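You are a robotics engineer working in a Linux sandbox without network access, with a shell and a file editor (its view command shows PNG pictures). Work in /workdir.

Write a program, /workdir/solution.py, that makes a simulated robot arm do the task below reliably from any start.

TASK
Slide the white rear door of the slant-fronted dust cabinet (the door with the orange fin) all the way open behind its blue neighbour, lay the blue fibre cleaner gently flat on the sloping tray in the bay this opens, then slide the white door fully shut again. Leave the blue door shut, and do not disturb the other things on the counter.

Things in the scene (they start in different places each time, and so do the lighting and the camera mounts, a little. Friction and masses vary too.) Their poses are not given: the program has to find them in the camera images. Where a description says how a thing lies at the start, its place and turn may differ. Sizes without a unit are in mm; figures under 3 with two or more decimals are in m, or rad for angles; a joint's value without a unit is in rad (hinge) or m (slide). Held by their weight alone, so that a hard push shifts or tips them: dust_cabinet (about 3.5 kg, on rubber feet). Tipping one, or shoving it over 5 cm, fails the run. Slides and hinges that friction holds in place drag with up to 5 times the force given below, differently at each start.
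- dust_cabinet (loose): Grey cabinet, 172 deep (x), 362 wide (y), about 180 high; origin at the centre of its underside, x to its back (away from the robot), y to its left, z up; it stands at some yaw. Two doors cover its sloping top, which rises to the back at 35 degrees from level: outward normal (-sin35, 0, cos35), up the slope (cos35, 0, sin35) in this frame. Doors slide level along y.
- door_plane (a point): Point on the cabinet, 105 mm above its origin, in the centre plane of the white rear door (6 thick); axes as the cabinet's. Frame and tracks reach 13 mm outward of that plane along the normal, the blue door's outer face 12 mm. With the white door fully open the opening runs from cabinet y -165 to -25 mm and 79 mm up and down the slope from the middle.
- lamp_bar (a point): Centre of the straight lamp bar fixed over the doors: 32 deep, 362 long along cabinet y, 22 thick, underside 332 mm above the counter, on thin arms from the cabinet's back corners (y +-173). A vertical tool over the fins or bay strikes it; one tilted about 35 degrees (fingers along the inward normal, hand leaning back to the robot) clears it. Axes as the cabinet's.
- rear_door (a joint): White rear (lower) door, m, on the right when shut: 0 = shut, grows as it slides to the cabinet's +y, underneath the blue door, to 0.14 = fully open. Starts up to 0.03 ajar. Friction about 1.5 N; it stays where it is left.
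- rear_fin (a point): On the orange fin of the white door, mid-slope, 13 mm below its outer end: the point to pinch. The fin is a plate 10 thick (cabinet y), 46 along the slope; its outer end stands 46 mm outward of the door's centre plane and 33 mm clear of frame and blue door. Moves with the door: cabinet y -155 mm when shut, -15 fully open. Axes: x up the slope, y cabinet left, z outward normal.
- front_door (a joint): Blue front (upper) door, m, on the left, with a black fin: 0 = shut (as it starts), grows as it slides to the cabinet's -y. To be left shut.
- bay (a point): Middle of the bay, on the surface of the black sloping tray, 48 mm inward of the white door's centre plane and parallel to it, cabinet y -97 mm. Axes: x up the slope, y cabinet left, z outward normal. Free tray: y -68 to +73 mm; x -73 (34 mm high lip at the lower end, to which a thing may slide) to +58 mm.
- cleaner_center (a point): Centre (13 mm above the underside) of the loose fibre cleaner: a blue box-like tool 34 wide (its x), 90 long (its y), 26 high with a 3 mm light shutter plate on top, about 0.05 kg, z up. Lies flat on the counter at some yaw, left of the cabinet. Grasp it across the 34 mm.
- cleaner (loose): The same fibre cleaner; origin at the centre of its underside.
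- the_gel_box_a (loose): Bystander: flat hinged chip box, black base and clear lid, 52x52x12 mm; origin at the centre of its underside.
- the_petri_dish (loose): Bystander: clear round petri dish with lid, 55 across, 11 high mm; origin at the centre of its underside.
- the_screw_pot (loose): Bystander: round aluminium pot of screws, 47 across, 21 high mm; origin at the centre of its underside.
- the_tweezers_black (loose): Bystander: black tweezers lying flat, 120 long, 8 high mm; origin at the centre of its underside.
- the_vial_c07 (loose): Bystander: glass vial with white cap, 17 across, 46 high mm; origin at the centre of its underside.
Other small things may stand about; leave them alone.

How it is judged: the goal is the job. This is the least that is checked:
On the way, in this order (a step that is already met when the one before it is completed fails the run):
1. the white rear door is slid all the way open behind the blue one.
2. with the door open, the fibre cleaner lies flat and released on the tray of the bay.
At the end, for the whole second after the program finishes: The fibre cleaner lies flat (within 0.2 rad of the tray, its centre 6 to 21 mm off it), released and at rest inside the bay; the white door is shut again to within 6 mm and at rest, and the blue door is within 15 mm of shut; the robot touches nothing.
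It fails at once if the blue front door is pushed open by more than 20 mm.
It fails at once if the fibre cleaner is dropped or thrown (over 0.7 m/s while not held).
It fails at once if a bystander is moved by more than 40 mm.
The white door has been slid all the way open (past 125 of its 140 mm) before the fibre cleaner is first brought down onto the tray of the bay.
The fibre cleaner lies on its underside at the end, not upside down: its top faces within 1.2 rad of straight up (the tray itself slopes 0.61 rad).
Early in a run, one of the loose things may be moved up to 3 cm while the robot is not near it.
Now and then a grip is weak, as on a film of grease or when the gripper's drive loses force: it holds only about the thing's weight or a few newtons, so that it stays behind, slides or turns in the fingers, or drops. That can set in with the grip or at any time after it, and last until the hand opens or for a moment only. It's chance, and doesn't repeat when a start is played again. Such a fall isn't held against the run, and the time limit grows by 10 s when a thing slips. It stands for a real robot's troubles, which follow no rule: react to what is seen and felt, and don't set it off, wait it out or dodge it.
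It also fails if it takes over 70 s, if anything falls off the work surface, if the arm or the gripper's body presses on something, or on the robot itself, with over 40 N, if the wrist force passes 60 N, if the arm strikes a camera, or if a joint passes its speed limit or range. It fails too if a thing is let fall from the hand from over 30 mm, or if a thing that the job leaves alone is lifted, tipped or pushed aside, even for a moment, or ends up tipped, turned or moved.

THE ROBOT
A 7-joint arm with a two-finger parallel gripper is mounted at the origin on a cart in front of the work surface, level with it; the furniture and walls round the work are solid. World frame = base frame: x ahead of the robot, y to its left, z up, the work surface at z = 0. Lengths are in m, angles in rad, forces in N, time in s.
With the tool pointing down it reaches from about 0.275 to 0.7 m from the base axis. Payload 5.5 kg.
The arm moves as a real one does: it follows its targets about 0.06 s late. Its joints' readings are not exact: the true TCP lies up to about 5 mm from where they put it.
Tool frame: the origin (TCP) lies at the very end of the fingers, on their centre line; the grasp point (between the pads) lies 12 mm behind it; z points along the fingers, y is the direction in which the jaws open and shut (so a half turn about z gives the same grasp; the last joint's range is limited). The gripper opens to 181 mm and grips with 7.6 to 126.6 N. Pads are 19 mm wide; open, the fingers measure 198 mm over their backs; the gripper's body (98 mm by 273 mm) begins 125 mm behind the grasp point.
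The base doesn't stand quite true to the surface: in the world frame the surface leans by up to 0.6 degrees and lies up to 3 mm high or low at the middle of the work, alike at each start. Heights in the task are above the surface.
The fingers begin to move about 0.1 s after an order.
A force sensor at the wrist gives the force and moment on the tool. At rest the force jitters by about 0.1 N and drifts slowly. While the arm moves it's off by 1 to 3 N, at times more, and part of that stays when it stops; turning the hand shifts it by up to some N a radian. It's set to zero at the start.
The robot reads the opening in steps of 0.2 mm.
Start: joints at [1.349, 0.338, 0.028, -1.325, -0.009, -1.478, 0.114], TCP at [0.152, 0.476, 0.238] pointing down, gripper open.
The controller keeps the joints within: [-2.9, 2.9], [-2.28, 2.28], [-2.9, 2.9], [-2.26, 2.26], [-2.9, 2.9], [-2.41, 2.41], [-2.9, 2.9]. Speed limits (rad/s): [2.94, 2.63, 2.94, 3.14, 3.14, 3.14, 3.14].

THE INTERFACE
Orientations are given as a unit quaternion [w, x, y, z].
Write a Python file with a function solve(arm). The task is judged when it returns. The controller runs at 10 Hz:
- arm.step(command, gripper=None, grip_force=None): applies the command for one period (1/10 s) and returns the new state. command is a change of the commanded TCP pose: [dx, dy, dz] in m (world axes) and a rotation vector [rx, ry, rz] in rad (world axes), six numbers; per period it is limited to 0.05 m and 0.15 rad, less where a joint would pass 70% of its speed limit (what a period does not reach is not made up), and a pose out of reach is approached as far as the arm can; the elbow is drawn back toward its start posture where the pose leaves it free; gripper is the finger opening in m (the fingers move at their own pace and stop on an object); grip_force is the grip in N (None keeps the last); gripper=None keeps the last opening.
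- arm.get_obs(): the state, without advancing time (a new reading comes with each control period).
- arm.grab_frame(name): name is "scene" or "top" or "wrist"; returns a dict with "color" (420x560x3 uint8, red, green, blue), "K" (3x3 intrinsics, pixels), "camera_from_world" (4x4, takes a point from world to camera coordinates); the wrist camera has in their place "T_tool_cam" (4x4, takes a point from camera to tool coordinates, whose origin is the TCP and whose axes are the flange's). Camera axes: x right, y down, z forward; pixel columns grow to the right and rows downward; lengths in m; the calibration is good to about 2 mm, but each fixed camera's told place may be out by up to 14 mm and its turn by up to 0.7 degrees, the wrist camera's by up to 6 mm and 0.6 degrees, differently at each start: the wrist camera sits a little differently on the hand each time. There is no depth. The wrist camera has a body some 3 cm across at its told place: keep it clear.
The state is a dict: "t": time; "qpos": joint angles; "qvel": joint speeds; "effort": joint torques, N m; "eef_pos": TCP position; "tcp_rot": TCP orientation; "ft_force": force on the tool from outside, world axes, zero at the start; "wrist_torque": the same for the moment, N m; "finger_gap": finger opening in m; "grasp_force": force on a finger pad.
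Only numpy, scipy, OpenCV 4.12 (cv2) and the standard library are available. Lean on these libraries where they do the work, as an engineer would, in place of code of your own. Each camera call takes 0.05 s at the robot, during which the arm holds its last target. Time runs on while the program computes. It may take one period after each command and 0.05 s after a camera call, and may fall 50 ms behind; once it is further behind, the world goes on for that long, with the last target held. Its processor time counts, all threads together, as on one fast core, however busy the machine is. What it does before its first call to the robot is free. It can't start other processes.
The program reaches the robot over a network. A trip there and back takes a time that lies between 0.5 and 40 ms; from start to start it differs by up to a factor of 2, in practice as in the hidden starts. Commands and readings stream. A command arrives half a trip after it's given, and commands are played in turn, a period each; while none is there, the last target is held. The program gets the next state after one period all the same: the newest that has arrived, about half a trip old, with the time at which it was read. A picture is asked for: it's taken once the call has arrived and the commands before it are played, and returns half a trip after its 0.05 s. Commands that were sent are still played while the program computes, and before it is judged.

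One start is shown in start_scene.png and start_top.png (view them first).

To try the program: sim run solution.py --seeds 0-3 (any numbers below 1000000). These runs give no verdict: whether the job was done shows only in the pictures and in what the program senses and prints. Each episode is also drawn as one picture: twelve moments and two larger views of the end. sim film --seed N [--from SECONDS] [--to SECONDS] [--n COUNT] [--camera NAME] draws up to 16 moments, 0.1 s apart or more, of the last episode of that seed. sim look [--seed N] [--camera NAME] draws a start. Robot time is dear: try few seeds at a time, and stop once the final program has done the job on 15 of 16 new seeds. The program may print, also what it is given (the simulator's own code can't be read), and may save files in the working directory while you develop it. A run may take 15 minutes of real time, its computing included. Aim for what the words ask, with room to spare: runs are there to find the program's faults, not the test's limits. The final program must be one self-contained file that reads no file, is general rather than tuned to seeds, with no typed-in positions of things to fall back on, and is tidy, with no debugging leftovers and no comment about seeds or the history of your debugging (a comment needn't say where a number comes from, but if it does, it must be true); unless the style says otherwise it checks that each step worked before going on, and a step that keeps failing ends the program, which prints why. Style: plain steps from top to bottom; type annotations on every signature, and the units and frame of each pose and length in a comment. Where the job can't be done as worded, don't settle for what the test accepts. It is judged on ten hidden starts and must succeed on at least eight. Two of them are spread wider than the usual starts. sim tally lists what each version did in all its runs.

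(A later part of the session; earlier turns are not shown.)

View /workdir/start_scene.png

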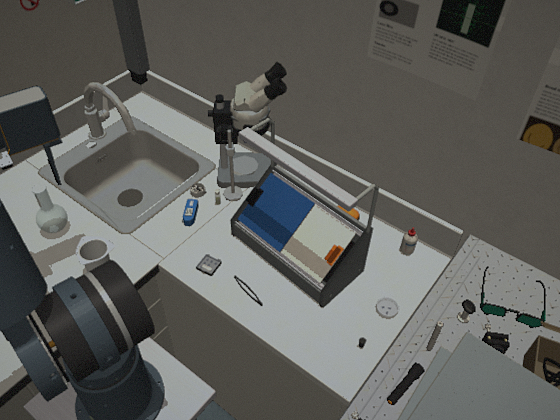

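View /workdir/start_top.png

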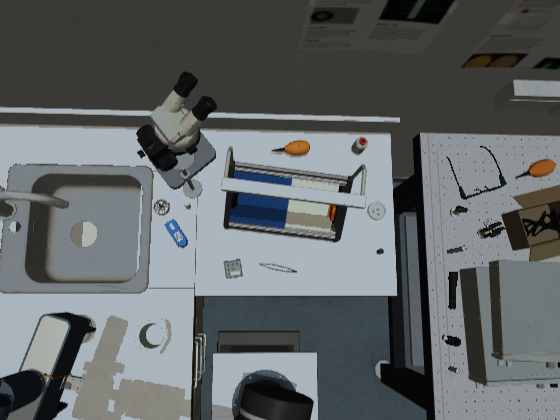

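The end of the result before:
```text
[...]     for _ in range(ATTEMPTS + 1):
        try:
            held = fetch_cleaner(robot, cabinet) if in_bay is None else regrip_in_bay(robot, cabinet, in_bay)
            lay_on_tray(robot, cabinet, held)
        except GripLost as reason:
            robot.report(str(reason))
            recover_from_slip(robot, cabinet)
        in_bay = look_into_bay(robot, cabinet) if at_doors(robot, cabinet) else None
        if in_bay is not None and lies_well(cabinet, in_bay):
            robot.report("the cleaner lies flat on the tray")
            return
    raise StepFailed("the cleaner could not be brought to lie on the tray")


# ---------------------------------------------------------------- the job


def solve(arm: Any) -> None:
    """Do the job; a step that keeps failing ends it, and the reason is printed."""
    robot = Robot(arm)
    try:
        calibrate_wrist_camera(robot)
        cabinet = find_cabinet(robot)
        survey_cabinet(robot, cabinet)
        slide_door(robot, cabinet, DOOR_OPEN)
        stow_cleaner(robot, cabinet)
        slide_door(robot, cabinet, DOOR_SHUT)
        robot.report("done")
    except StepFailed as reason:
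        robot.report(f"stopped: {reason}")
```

```bash
cd /workdir && sim run solution.py --seeds 100-103 2>&1 | tail -70
```

```text
seed 100: ran (39.01 s)
  peaks (forces smoothed over 0.04 s; joint_speed as a share of its limit): {'wrist_N': 15.47, 'joint_speed': 0.48}
  printed:
    10.6 s: the white door is 139.8 mm open
    30.9 s: the cleaner lies flat on the tray
    37.7 s: the white door is -2.1 mm open
    37.7 s: done
seed 101: ran (40.02 s)
  peaks (forces smoothed over 0.04 s; joint_speed as a share of its limit): {'wrist_N': 16.71, 'joint_speed': 0.42}
  printed:
    10.2 s: the white door is 140.2 mm open
    31.6 s: the cleaner lies flat on the tray
    38.7 s: the white door is -0.2 mm open
    38.7 s: done
seed 102: ran (37.98 s, 0.05 s of it while the program computed)
  peaks (forces smoothed over 0.04 s; joint_speed as a share of its limit): {'wrist_N': 17.81, 'joint_speed': 0.5}
  printed:
    10.3 s: the white door is 140.7 mm open
    28.6 s: the cleaner lies flat on the tray
    36.7 s: the white door is 0.0 mm open
    36.7 s: done
seed 103: ran (42.28 s)
  peaks (forces smoothed over 0.04 s; joint_speed as a share of its limit): {'wrist_N': 18.46, 'joint_speed': 0.44}
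  printed:
    10.7 s: the white door is 140.4 mm open
    18.8 s: the cleaner slipped out of the fingers
    33.9 s: the cleaner lies flat on the tray
    41.0 s: the white door is -1.2 mm open
    41.0 s: done
seed 100 drawn, picture: /workdir/pics/film_54_100.png
seed 101 drawn, picture: /workdir/pics/film_54_101.png
seed 102 drawn, picture: /workdir/pics/film_54_102.png
seed 103 drawn, picture: /workdir/pics/film_54_103.png
4 run
```

View /workdir/pics/film_54_100.png

View /workdir/pics/film_54_103.png

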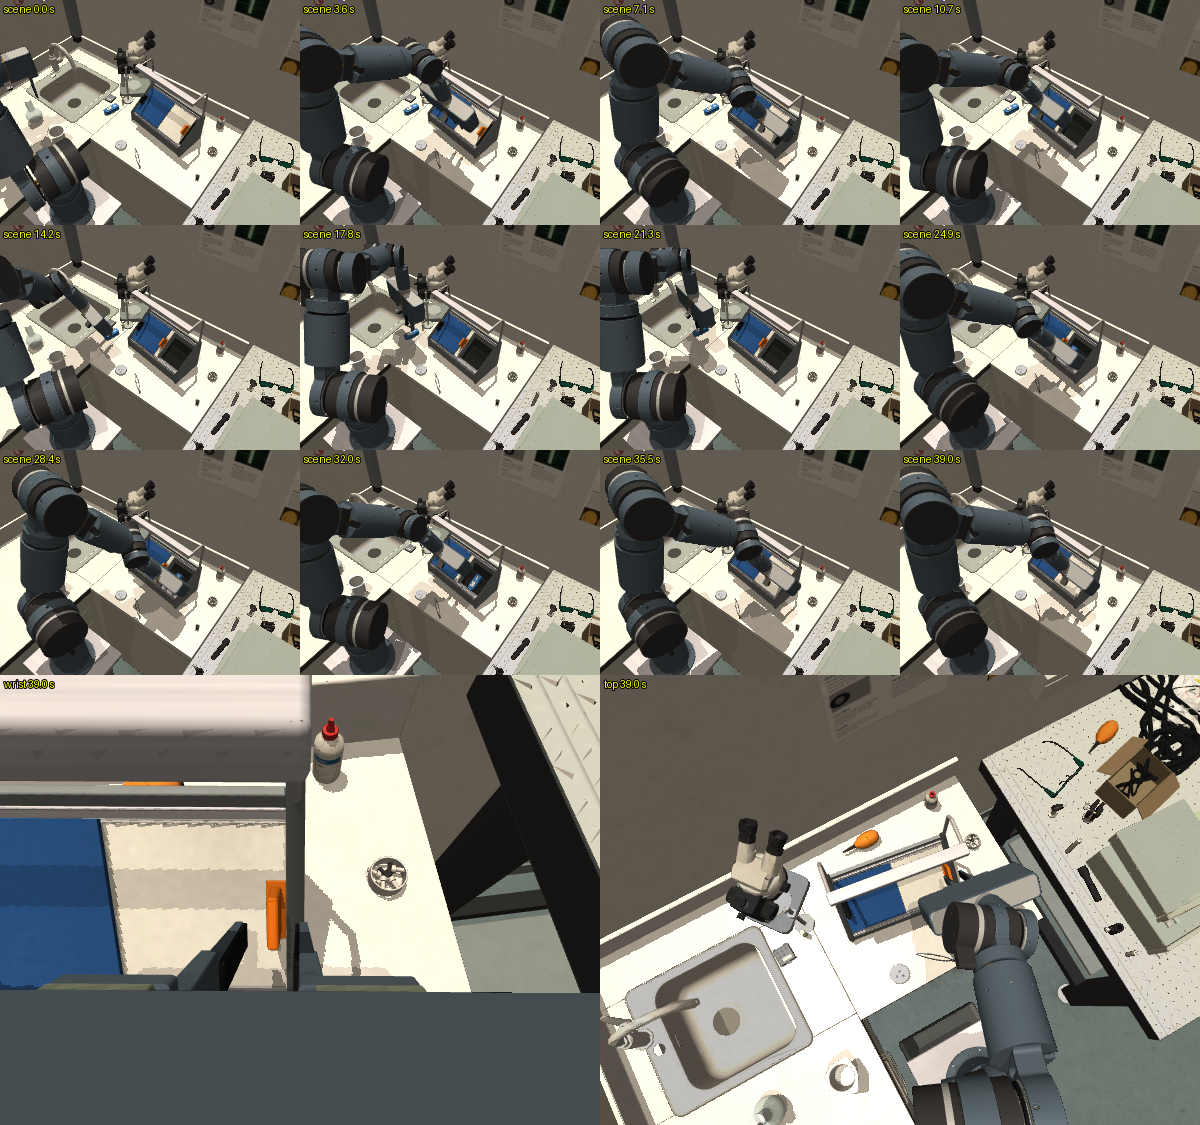

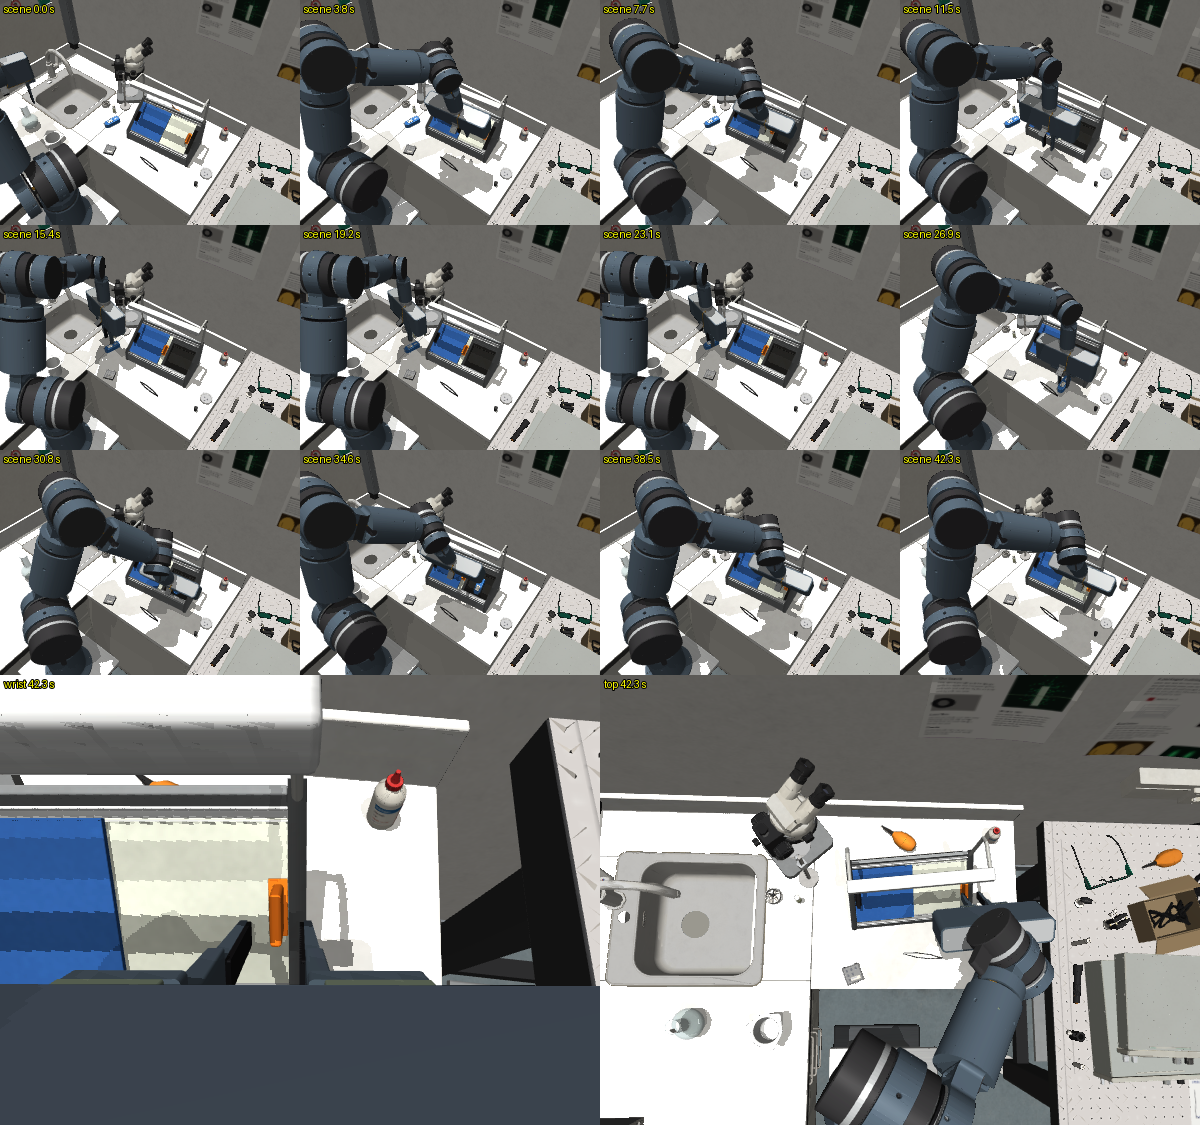

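```bash
cd /workdir && sim run solution.py --seeds 104-109 2>&1 | tail -80
```

View /workdir/pics/film_54_101.png

View /workdir/pics/film_54_102.png

```text
seed 104: ran (39.6 s)
  peaks (forces smoothed over 0.04 s; joint_speed as a share of its limit): {'wrist_N': 18.57, 'joint_speed': 0.44}
  printed:
    10.9 s: the white door is 140.3 mm open
    31.5 s: the cleaner lies flat on the tray
    38.3 s: the white door is -0.2 mm open
    38.3 s: done
seed 105: ran (43.91 s)
  peaks (forces smoothed over 0.04 s; joint_speed as a share of its limit): {'wrist_N': 16.46, 'joint_speed': 0.44}
  printed:
    10.7 s: the white door is 139.9 mm open
    35.0 s: the cleaner lies flat on the tray
    42.6 s: the white door is -0.9 mm open
    42.6 s: done
seed 106: ran (43.98 s)
  peaks (forces smoothed over 0.04 s; joint_speed as a share of its limit): {'wrist_N': 12.63, 'joint_speed': 0.41}
  printed:
    13.3 s: the white door is 140.4 mm open
    35.9 s: the cleaner lies flat on the tray
    42.7 s: the white door is -0.7 mm open
    42.7 s: done
seed 107: ran (48.67 s)
  peaks (forces smoothed over 0.04 s; joint_speed as a share of its limit): {'wrist_N': 15.41, 'joint_speed': 0.69}
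  printed:
    10.2 s: the white door is 140.0 mm open
    23.5 s: the cleaner has been drawn 18 mm nearer
    40.6 s: the cleaner lies flat on the tray
    47.4 s: the white door is -1.3 mm open
    47.4 s: done
seed 108: ran (43.34 s, 0.1 s of it while the program computed)
  peaks (forces smoothed over 0.04 s; joint_speed as a share of its limit): {'wrist_N': 15.02, 'joint_speed': 0.7}
  printed:
    10.0 s: the white door is 140.5 mm open
    35.2 s: the cleaner lies flat on the tray
    42.0 s: the white door is -0.7 mm open
    42.0 s: done
seed 109: ran (38.71 s)
  peaks (forces smoothed over 0.04 s; joint_speed as a share of its limit): {'wrist_N': 15.48, 'joint_speed': 0.46}
  printed:
    10.8 s: the white door is 139.7 mm open
    29.4 s: the cleaner lies flat on the tray
    37.4 s: the white door is -1.2 mm open
    37.4 s: done
seed 104 drawn, picture: /workdir/pics/film_60_104.png
seed 105 drawn, picture: /workdir/pics/film_60_105.png
seed 106 drawn, picture: /workdir/pics/film_60_106.png
seed 107 drawn, picture: /workdir/pics/film_60_107.png
seed 108 drawn, picture: /workdir/pics/film_60_108.png
seed 109 drawn, picture: /workdir/pics/film_60_109.png
6 run
```

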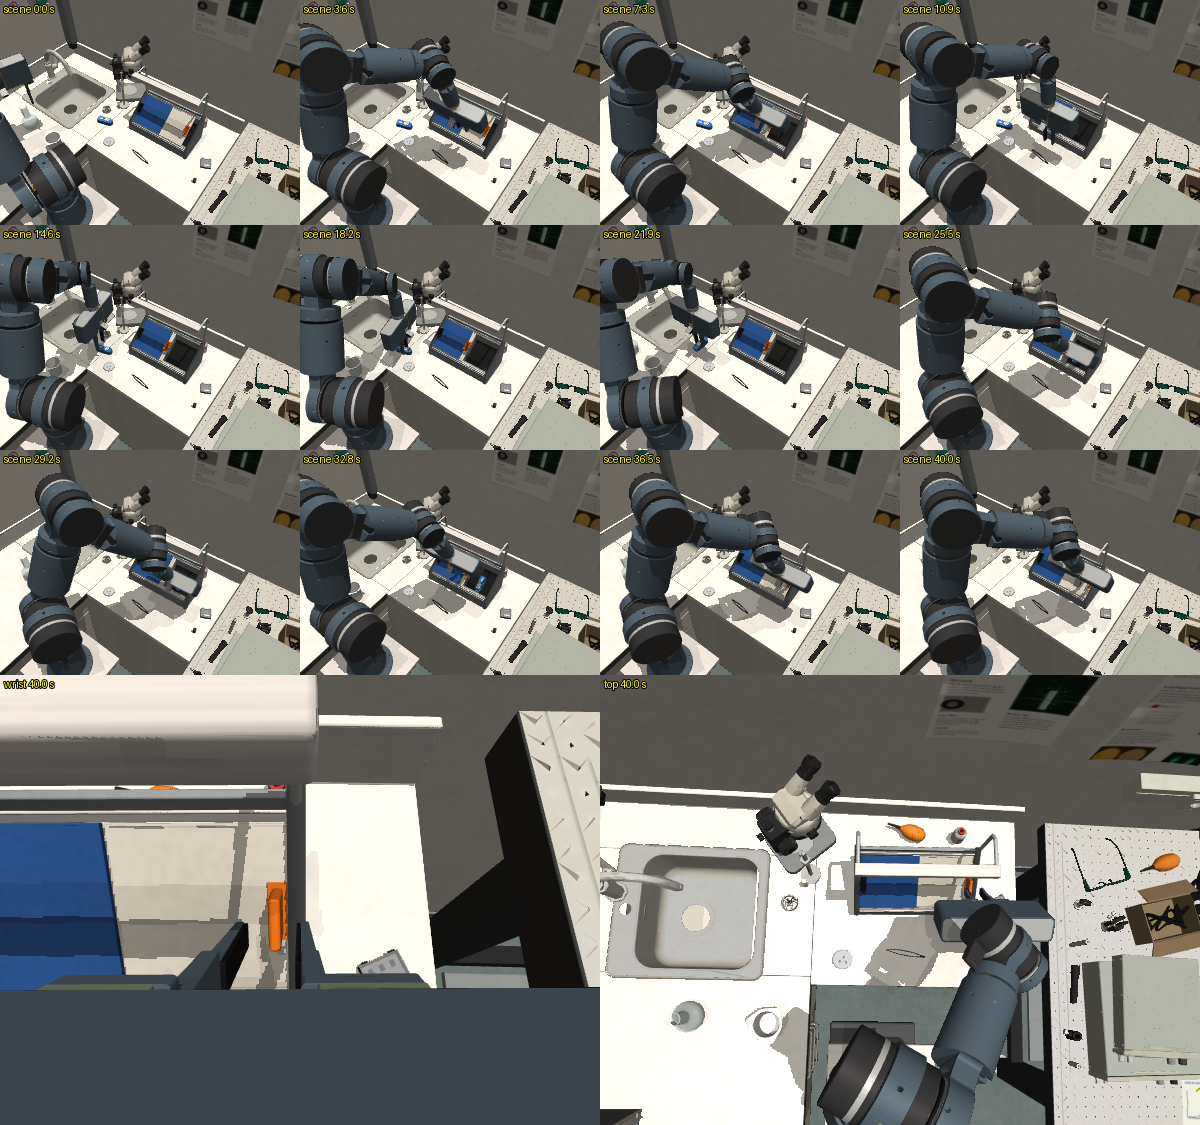

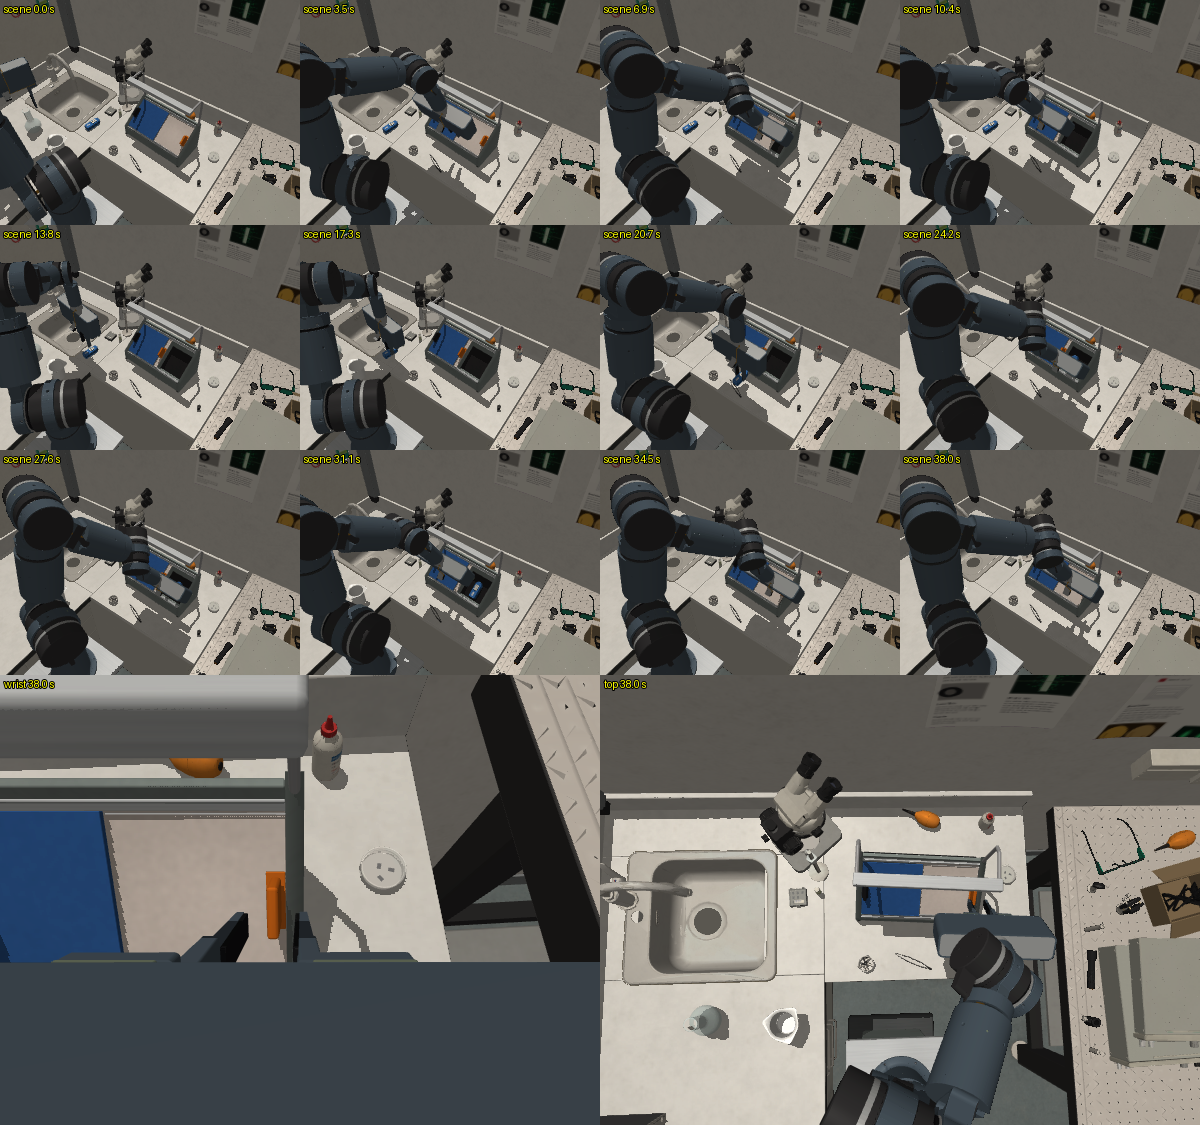

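```bash
cd /workdir && sim run solution.py --seeds 110-115 2>&1 | tail -80
```

```bash
cd /workdir && cat > dev/sheet.py <<'E'
import sys,cv2,numpy as np,glob
rows=[]
for s in sys.argv[2:]:
    im=cv2.imread(sorted(glob.glob(f'pics/film_*_{s}.png'))[-1])
    t=lambda i: im[(i//4)*225:(i//4+1)*225,(i%4)*300:(i%4+1)*300]
    big=lambda x: cv2.resize(x,(400,300),interpolation=cv2.INTER_CUBIC)
    r=np.hstack([big(t(0)),big(t(9)),big(t(11)),big(im[675:,:600])])
    cv2.putText(r,s,(5,290),0,0.9,(0,0,255),2); rows.append(r)
cv2.imwrite(sys.argv[1],np.vstack(rows))
E
python3 dev/sheet.py pics/A.png 104 105 106 107 108 109
```

```text
seed 110: ran (53.62 s, 0.17 s of it while the program computed)
  peaks (forces smoothed over 0.04 s; joint_speed as a share of its limit): {'wrist_N': 15.98, 'joint_speed': 0.49}
  printed:
    13.1 s: the white door is 140.2 mm open
    25.9 s: the cleaner has been drawn 38 mm nearer
    44.7 s: the cleaner lies flat on the tray
    52.3 s: the white door is -1.0 mm open
    52.3 s: done
seed 111: ran (42.14 s)
  peaks (forces smoothed over 0.04 s; joint_speed as a share of its limit): {'wrist_N': 17.28, 'joint_speed': 0.55}
  printed:
    11.7 s: the white door is 139.9 mm open
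    33.7 s: the cleaner lies flat on the tray
    40.8 s: the white door is -1.7 mm open
    40.8 s: done
seed 112: ran (37.15 s)
  peaks (forces smoothed over 0.04 s; joint_speed as a share of its limit): {'wrist_N': 16.25, 'joint_speed': 0.47}
  printed:
    10.8 s: the white door is 140.0 mm open
    29.0 s: the cleaner lies flat on the tray
    35.8 s: the white door is -1.1 mm open
    35.8 s: done
seed 113: ran (40.92 s)
  peaks (forces smoothed over 0.04 s; joint_speed as a share of its limit): {'wrist_N': 18.04, 'joint_speed': 0.59}
  printed:
    13.2 s: the white door is 139.6 mm open
    31.5 s: the cleaner lies flat on the tray
    39.6 s: the white door is -1.2 mm open
    39.6 s: done
seed 114: ran (51.72 s)
  peaks (forces smoothed over 0.04 s; joint_speed as a share of its limit): {'wrist_N': 14.57, 'joint_speed': 0.6}
  printed:
    10.9 s: the white door is 140.1 mm open
    23.8 s: the cleaner has been drawn 28 mm nearer
    43.3 s: the cleaner lies flat on the tray
    50.4 s: the white door is -1.6 mm open
    50.4 s: done
seed 115: ran (43.32 s)
  peaks (forces smoothed over 0.04 s; joint_speed as a share of its limit): {'wrist_N': 30.22, 'joint_speed': 0.41}
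  printed:
    10.3 s: the white door is 140.4 mm open
    35.3 s: the cleaner lies flat on the tray
    42.0 s: the white door is -1.4 mm open
    42.0 s: done
seed 110 drawn, picture: /workdir/pics/film_66_110.png
seed 111 drawn, picture: /workdir/pics/film_66_111.png
seed 112 drawn, picture: /workdir/pics/film_66_112.png
seed 113 drawn, picture: /workdir/pics/film_66_113.png
seed 114 drawn, picture: /workdir/pics/film_66_114.png
seed 115 drawn, picture: /workdir/pics/film_66_115.png
6 run
```

```bash
cd /workdir && python3 dev/sheet.py pics/B.png 110 111 112 113 114 115; cat dev/wrap.py; cat dev/show.py
```

View /workdir/pics/A.png

View /workdir/pics/B.png

View /workdir/pics/film_66_115.png

```text
import pickle,sys,types,traceback,numpy as np
np.set_printoptions(precision=4,suppress=True,linewidth=150)
S=types.ModuleType('solution');sys.modules['solution']=S
exec(compile(open('/workdir/solution.py').read(),'solution.py','exec'),S.__dict__)
class A:
    def __init__(s,a): s.a=a;s.log=[];s.fr=[];s.ev=[]
    def step(s,c,gripper=None,grip_force=None):
        o=s.a.step(c,gripper=gripper,grip_force=grip_force);s.log.append((np.array(c),gripper,o));return o
    def get_obs(s): return s.a.get_obs()
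    def grab_frame(s,n):
        f=s.a.grab_frame(n);s.fr.append((n,f,s.a.get_obs()));return f
def solve(arm):
    a=A(arm);a.log.append((np.zeros(6),None,arm.get_obs()));f0=S.fit_outlines;ag=[]
    def fo(colours,model,spread,reaches):
        x,g=f0(colours,model,spread,reaches)
        a.ev.append((len(a.fr)-1,[colours[0].view.project(s) for p in model(x) for s in p],g));return x,g
    S.fit_outlines=fo
    m0=S.measure_cabinet;cabs=[]
    def mc(v,c,*k):
        r=m0(v,c,*k);cabs.append((a.fr[-1][2]['t'],*c.frame[:3,3],*S.Rotation.from_matrix(c.frame[:3,:3]).as_rotvec(),c.door));return r
    S.measure_cabinet=mc
    l0=S.lies_well
    def lw(c,x):
        r=S.relative(c.tray,x);print('bay',r[:3,3],r[2,:2]);return l0(c,x)
    S.lies_well=lw
    g0=S.grip_and_lift
    def gl(r,g,*h):
        print('grasp',g[:3,3],round(S.heading(g),2));g0(r,g,*h)
    S.grip_and_lift=gl
    try: S.solve(a)
    except Exception: print(traceback.format_exc())
    for n in('top','scene'): a.grab_frame(n)
    k=int(a.fr[0][1]['color'].sum())%100000
    Q=np.array([o['qpos'] for _,_,o in a.log])
    print('log',k,'q4min %.3f q7 %.2f %.2f'%(Q[:,3].min(),Q[:,6].min(),Q[:,6].max()),'cab',np.array(cabs[0][1:]) if cabs else '','shift',(np.array(cabs[-1])-cabs[0])[[1,2,6]] if cabs else '')
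    F=np.array([o['ft_force'] for _,_,o in a.log]);n=np.linalg.norm(F,axis=1);print('F>9:',[(round(a.log[i][2]['t'],1),int(n[i])) for i in np.where(n>20)[0]][:24])
    print('agree',[round(max(e[2] for e in a.ev if e[0]==i),2) for i in sorted({e[0] for e in a.ev})])
    pickle.dump((a.log,a.fr,a.ev,cabs),open(f'/workdir/data/r{k}.pkl','wb'))
import pickle,sys,cv2,numpy as np
np.set_printoptions(precision=4,suppress=True,linewidth=170)
log,fr,ev,cabs=pickle.load(open(f'/workdir/data/r{sys.argv[1]}.pkl','rb'))
if len(sys.argv)>2:
    for c,g,o in log:
        if float(sys.argv[2])<=o['t']<=float(sys.argv[3]): print('%.1f'%o['t'],(c[:3]*1000).round(1),g,(o['eef_pos']*1000).round(1),o['ft_force'].round(1),'%.1f %.1f'%(o['finger_gap']*1000,o['grasp_force']),o['qpos'].round(2))
    sys.exit()
print(np.array(cabs))
L=[]
for i,(n,f,o) in enumerate(fr):
    im=f['color'][...,::-1].copy();E=[e for e in ev if e[0]==i]
    for e in ([E[-1]] if E and len(E[-1][1])==3 else sorted(E,key=lambda e:-e[2])[:1]):
        for s in e[1]: cv2.polylines(im,[cv2.convexHull((s*16).astype(np.int32))],True,(0,255,0),1,cv2.LINE_AA,4)
    cv2.putText(im,'%d t=%.1f '%(i,o['t'])+' '.join('%.2f'%e[2] for e in E),(5,18),0,.55,(0,0,255),2);L.append(im[:310])
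while len(L)%4:L.append(L[0]*0)
cv2.imwrite('/workdir/pics/X.png',np.vstack([np.hstack(L[i:i+4]) for i in range(0,len(L),4)]))
```

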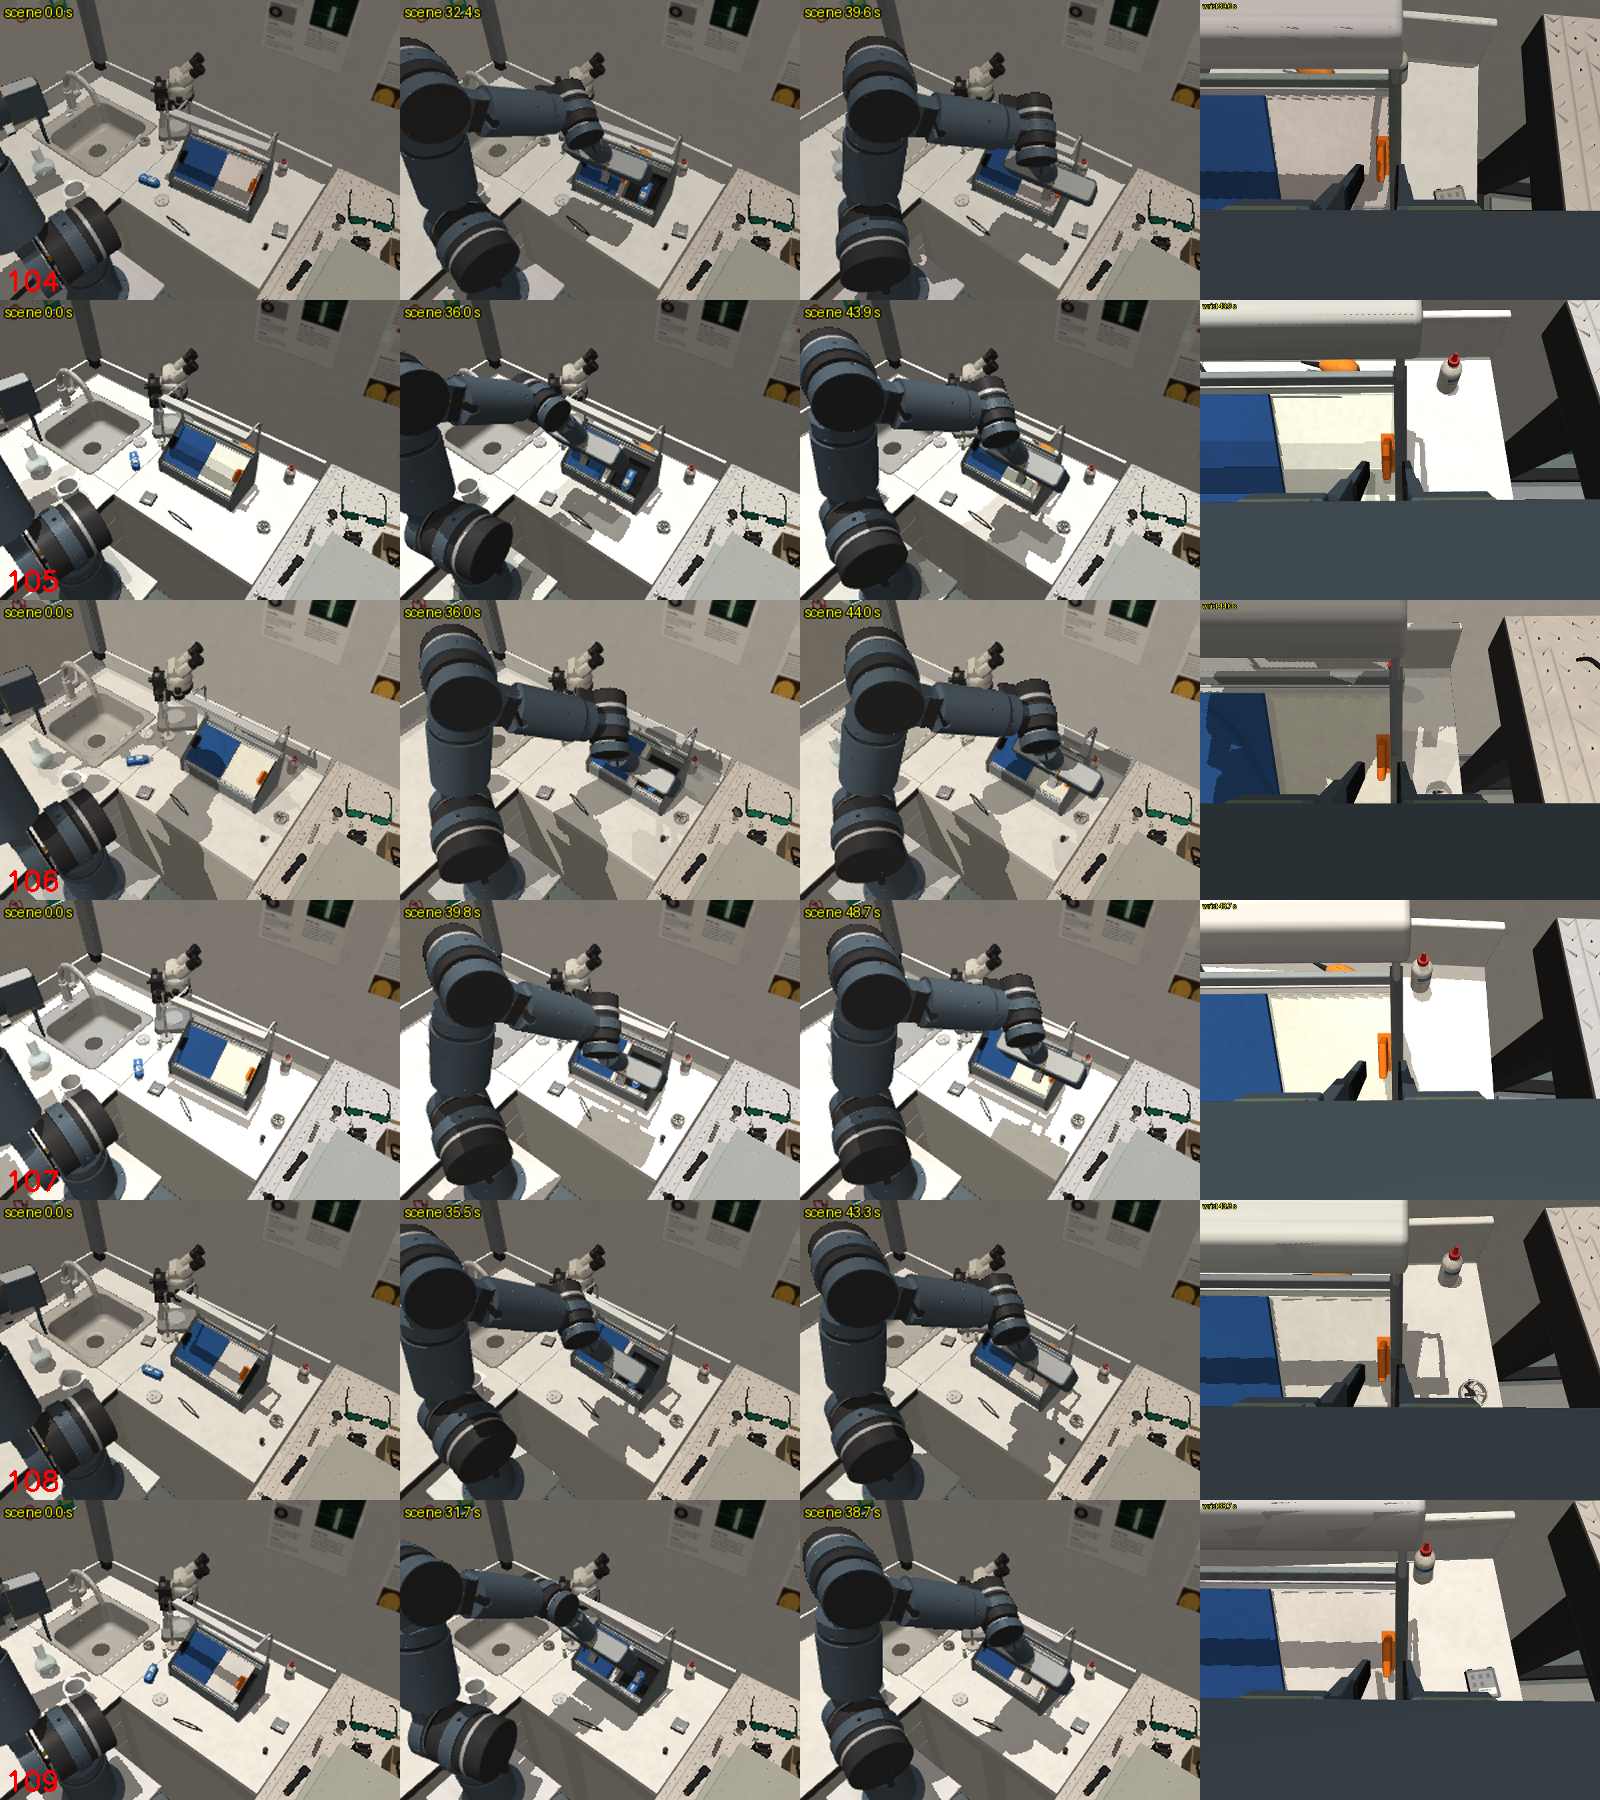

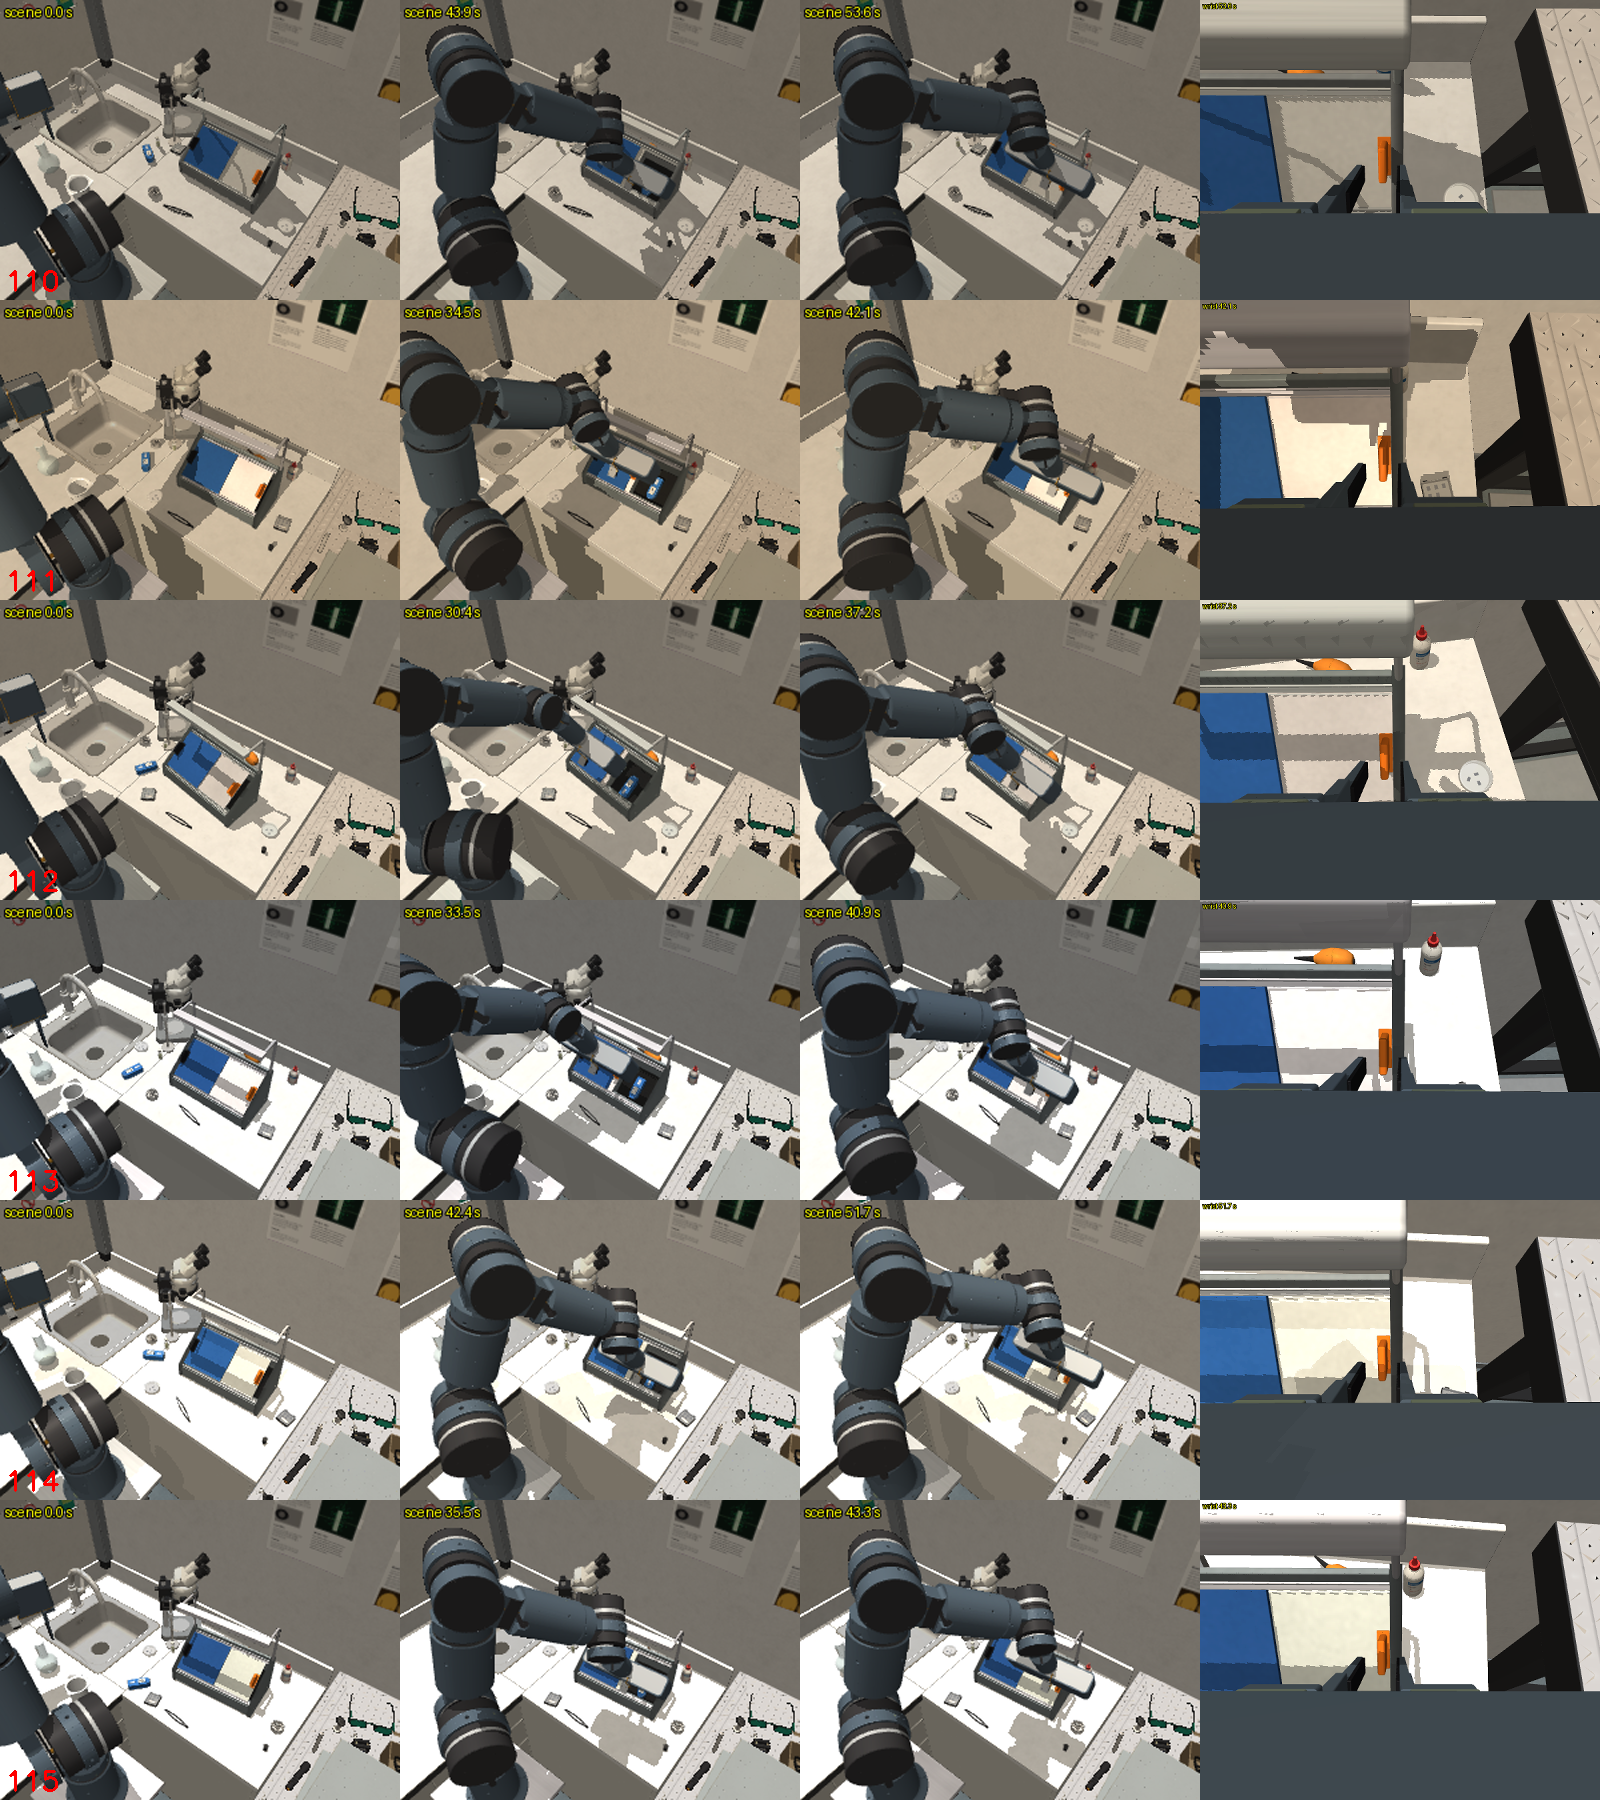

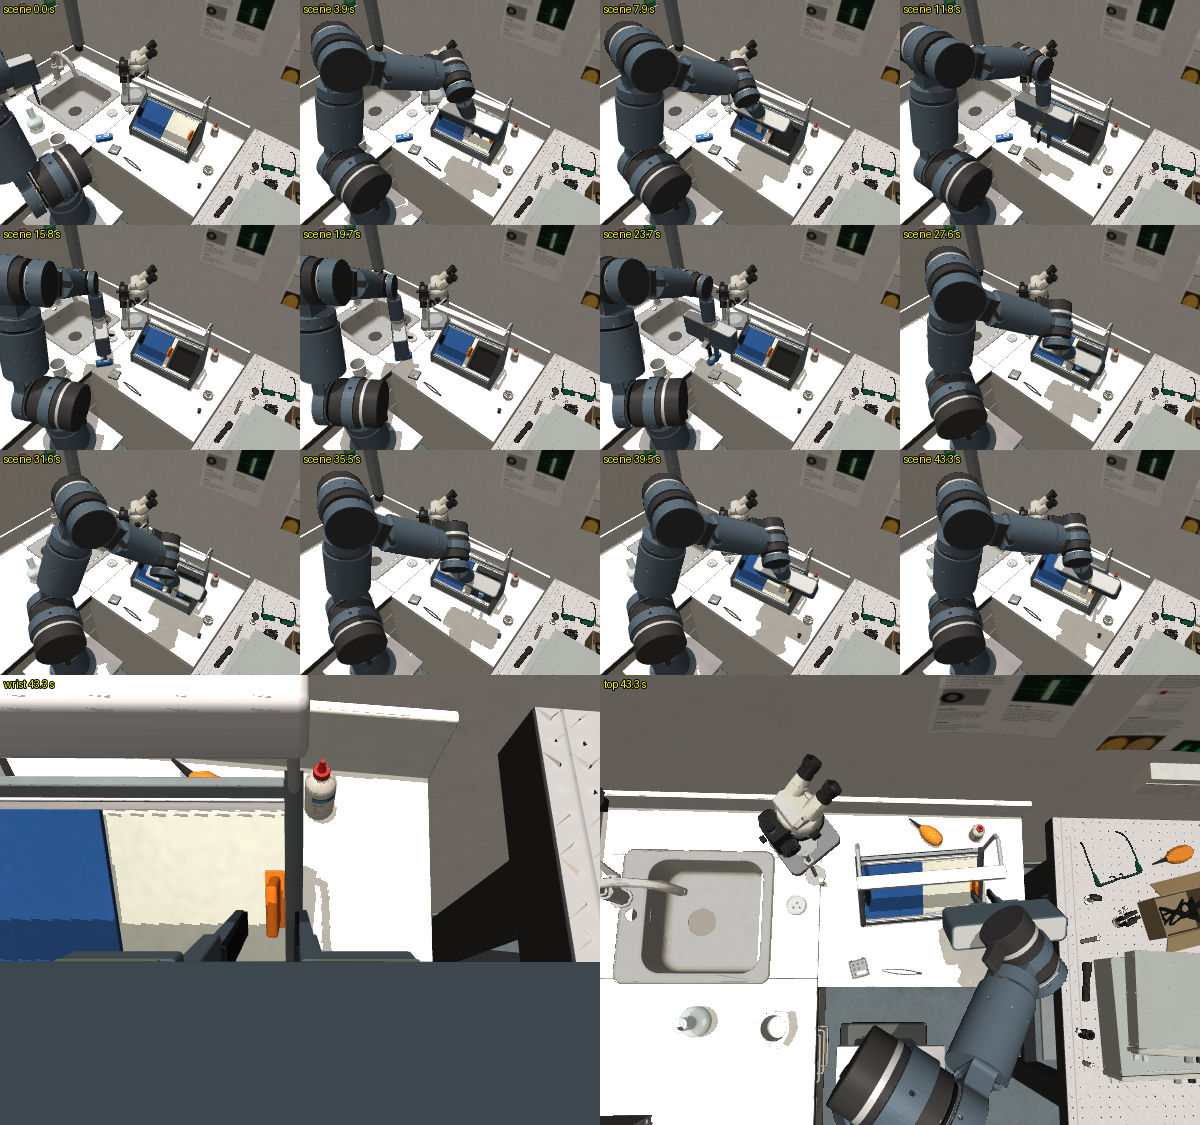

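```bash
cd /workdir && sim film --seed 115 --from 27.5 --to 35.3 --n 16 --camera wrist
```

```text
picture: /workdir/pics/part_4_115.png
```

View /workdir/pics/part_4_115.png

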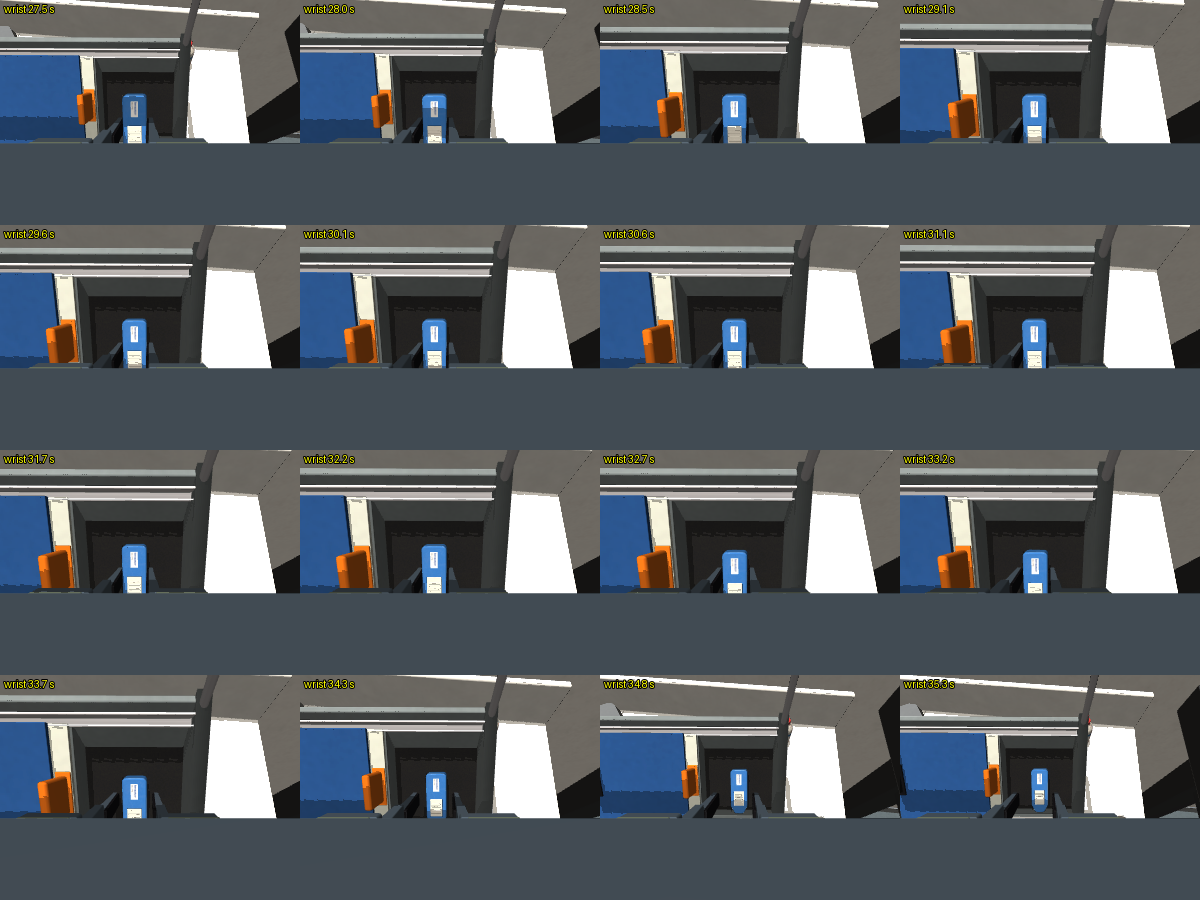

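```bash
cd /workdir && sim tally 2>&1 | tail -40; python3 - <<'E'
import ast,re
src=open('solution.py').read();t=ast.parse(src)
names=set()
for n in ast.walk(t):
    if isinstance(n,(ast.FunctionDef,ast.ClassDef)): names.add(n.name)
    if isinstance(n,ast.FunctionDef):
        if n.returns is None or any(a.annotation is None and a.arg not in('self','cls') for a in n.args.args): print('untyped',n.name)
    if isinstance(n,ast.Name) and isinstance(n.ctx,ast.Store): names.add(n.id)
    if isinstance(n,ast.alias): names.add(n.asname or n.name)
print('used once:',[x for x in names if len(re.findall(r'\b'+re.escape(x)+r'\b',src))<2])
print(re.findall(r'seed|debug|open\(|pickle|TODO',src))
E
```

```text
versions 1-7: 27 runs
version 8, dev/ib.py: 1 runs, on seeds 16; peak wrist force 22 N, highest fall 48 mm, largest shift of a thing to be left alone 4 mm
version 9, dev/ic.py: 1 runs, on seeds 17; peak wrist force 31 N, highest fall 20 mm, largest shift of a thing to be left alone 0 mm
version 10, dev/id.py: 1 runs, on seeds 18; peak wrist force 33 N, highest fall 33 mm, largest shift of a thing to be left alone 8 mm
version 11, dev/ic.py: 2 runs, on seeds 17; peak wrist force 26 N, highest fall 26 mm, largest shift of a thing to be left alone 0 mm
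version 12, dev/id.py: 1 runs, on seeds 18; peak wrist force 15 N, highest fall 26 mm, largest shift of a thing to be left alone 0 mm
version 13, dev/ie.py: 1 runs, on seeds 19; peak wrist force 18 N, highest fall 54 mm, largest shift of a thing to be left alone 0 mm
version 14, dev/ig.py: 1 runs, on seeds 20; peak wrist force 20 N, highest fall 22 mm, largest shift of a thing to be left alone 0 mm
version 15, dev/reach.py: 1 runs, on seeds 13; peak wrist force 3 N, highest fall 0 mm, largest shift of a thing to be left alone 0 mm
version 16, dev/ih.py: 1 runs, on seeds 21; peak wrist force 36 N, highest fall 0 mm, largest shift of a thing to be left alone 0 mm
version 17, dev/wrap.py: 10 runs, on seeds 1-2,6,21,24-27; peak wrist force 23 N, highest fall 0 mm, largest shift of a thing to be left alone 0 mm
version 18, dev/ih.py: 3 runs, on seeds 22-23; peak wrist force 16 N, highest fall 0 mm, largest shift of a thing to be left alone 0 mm
version 19, solution.py as it stands: 16 runs, on seeds 100-115; peak wrist force 30 N, highest fall 0 mm, largest shift of a thing to be left alone 0 mm
used once: ['solve', 'annotations', '__init__']
[]
```

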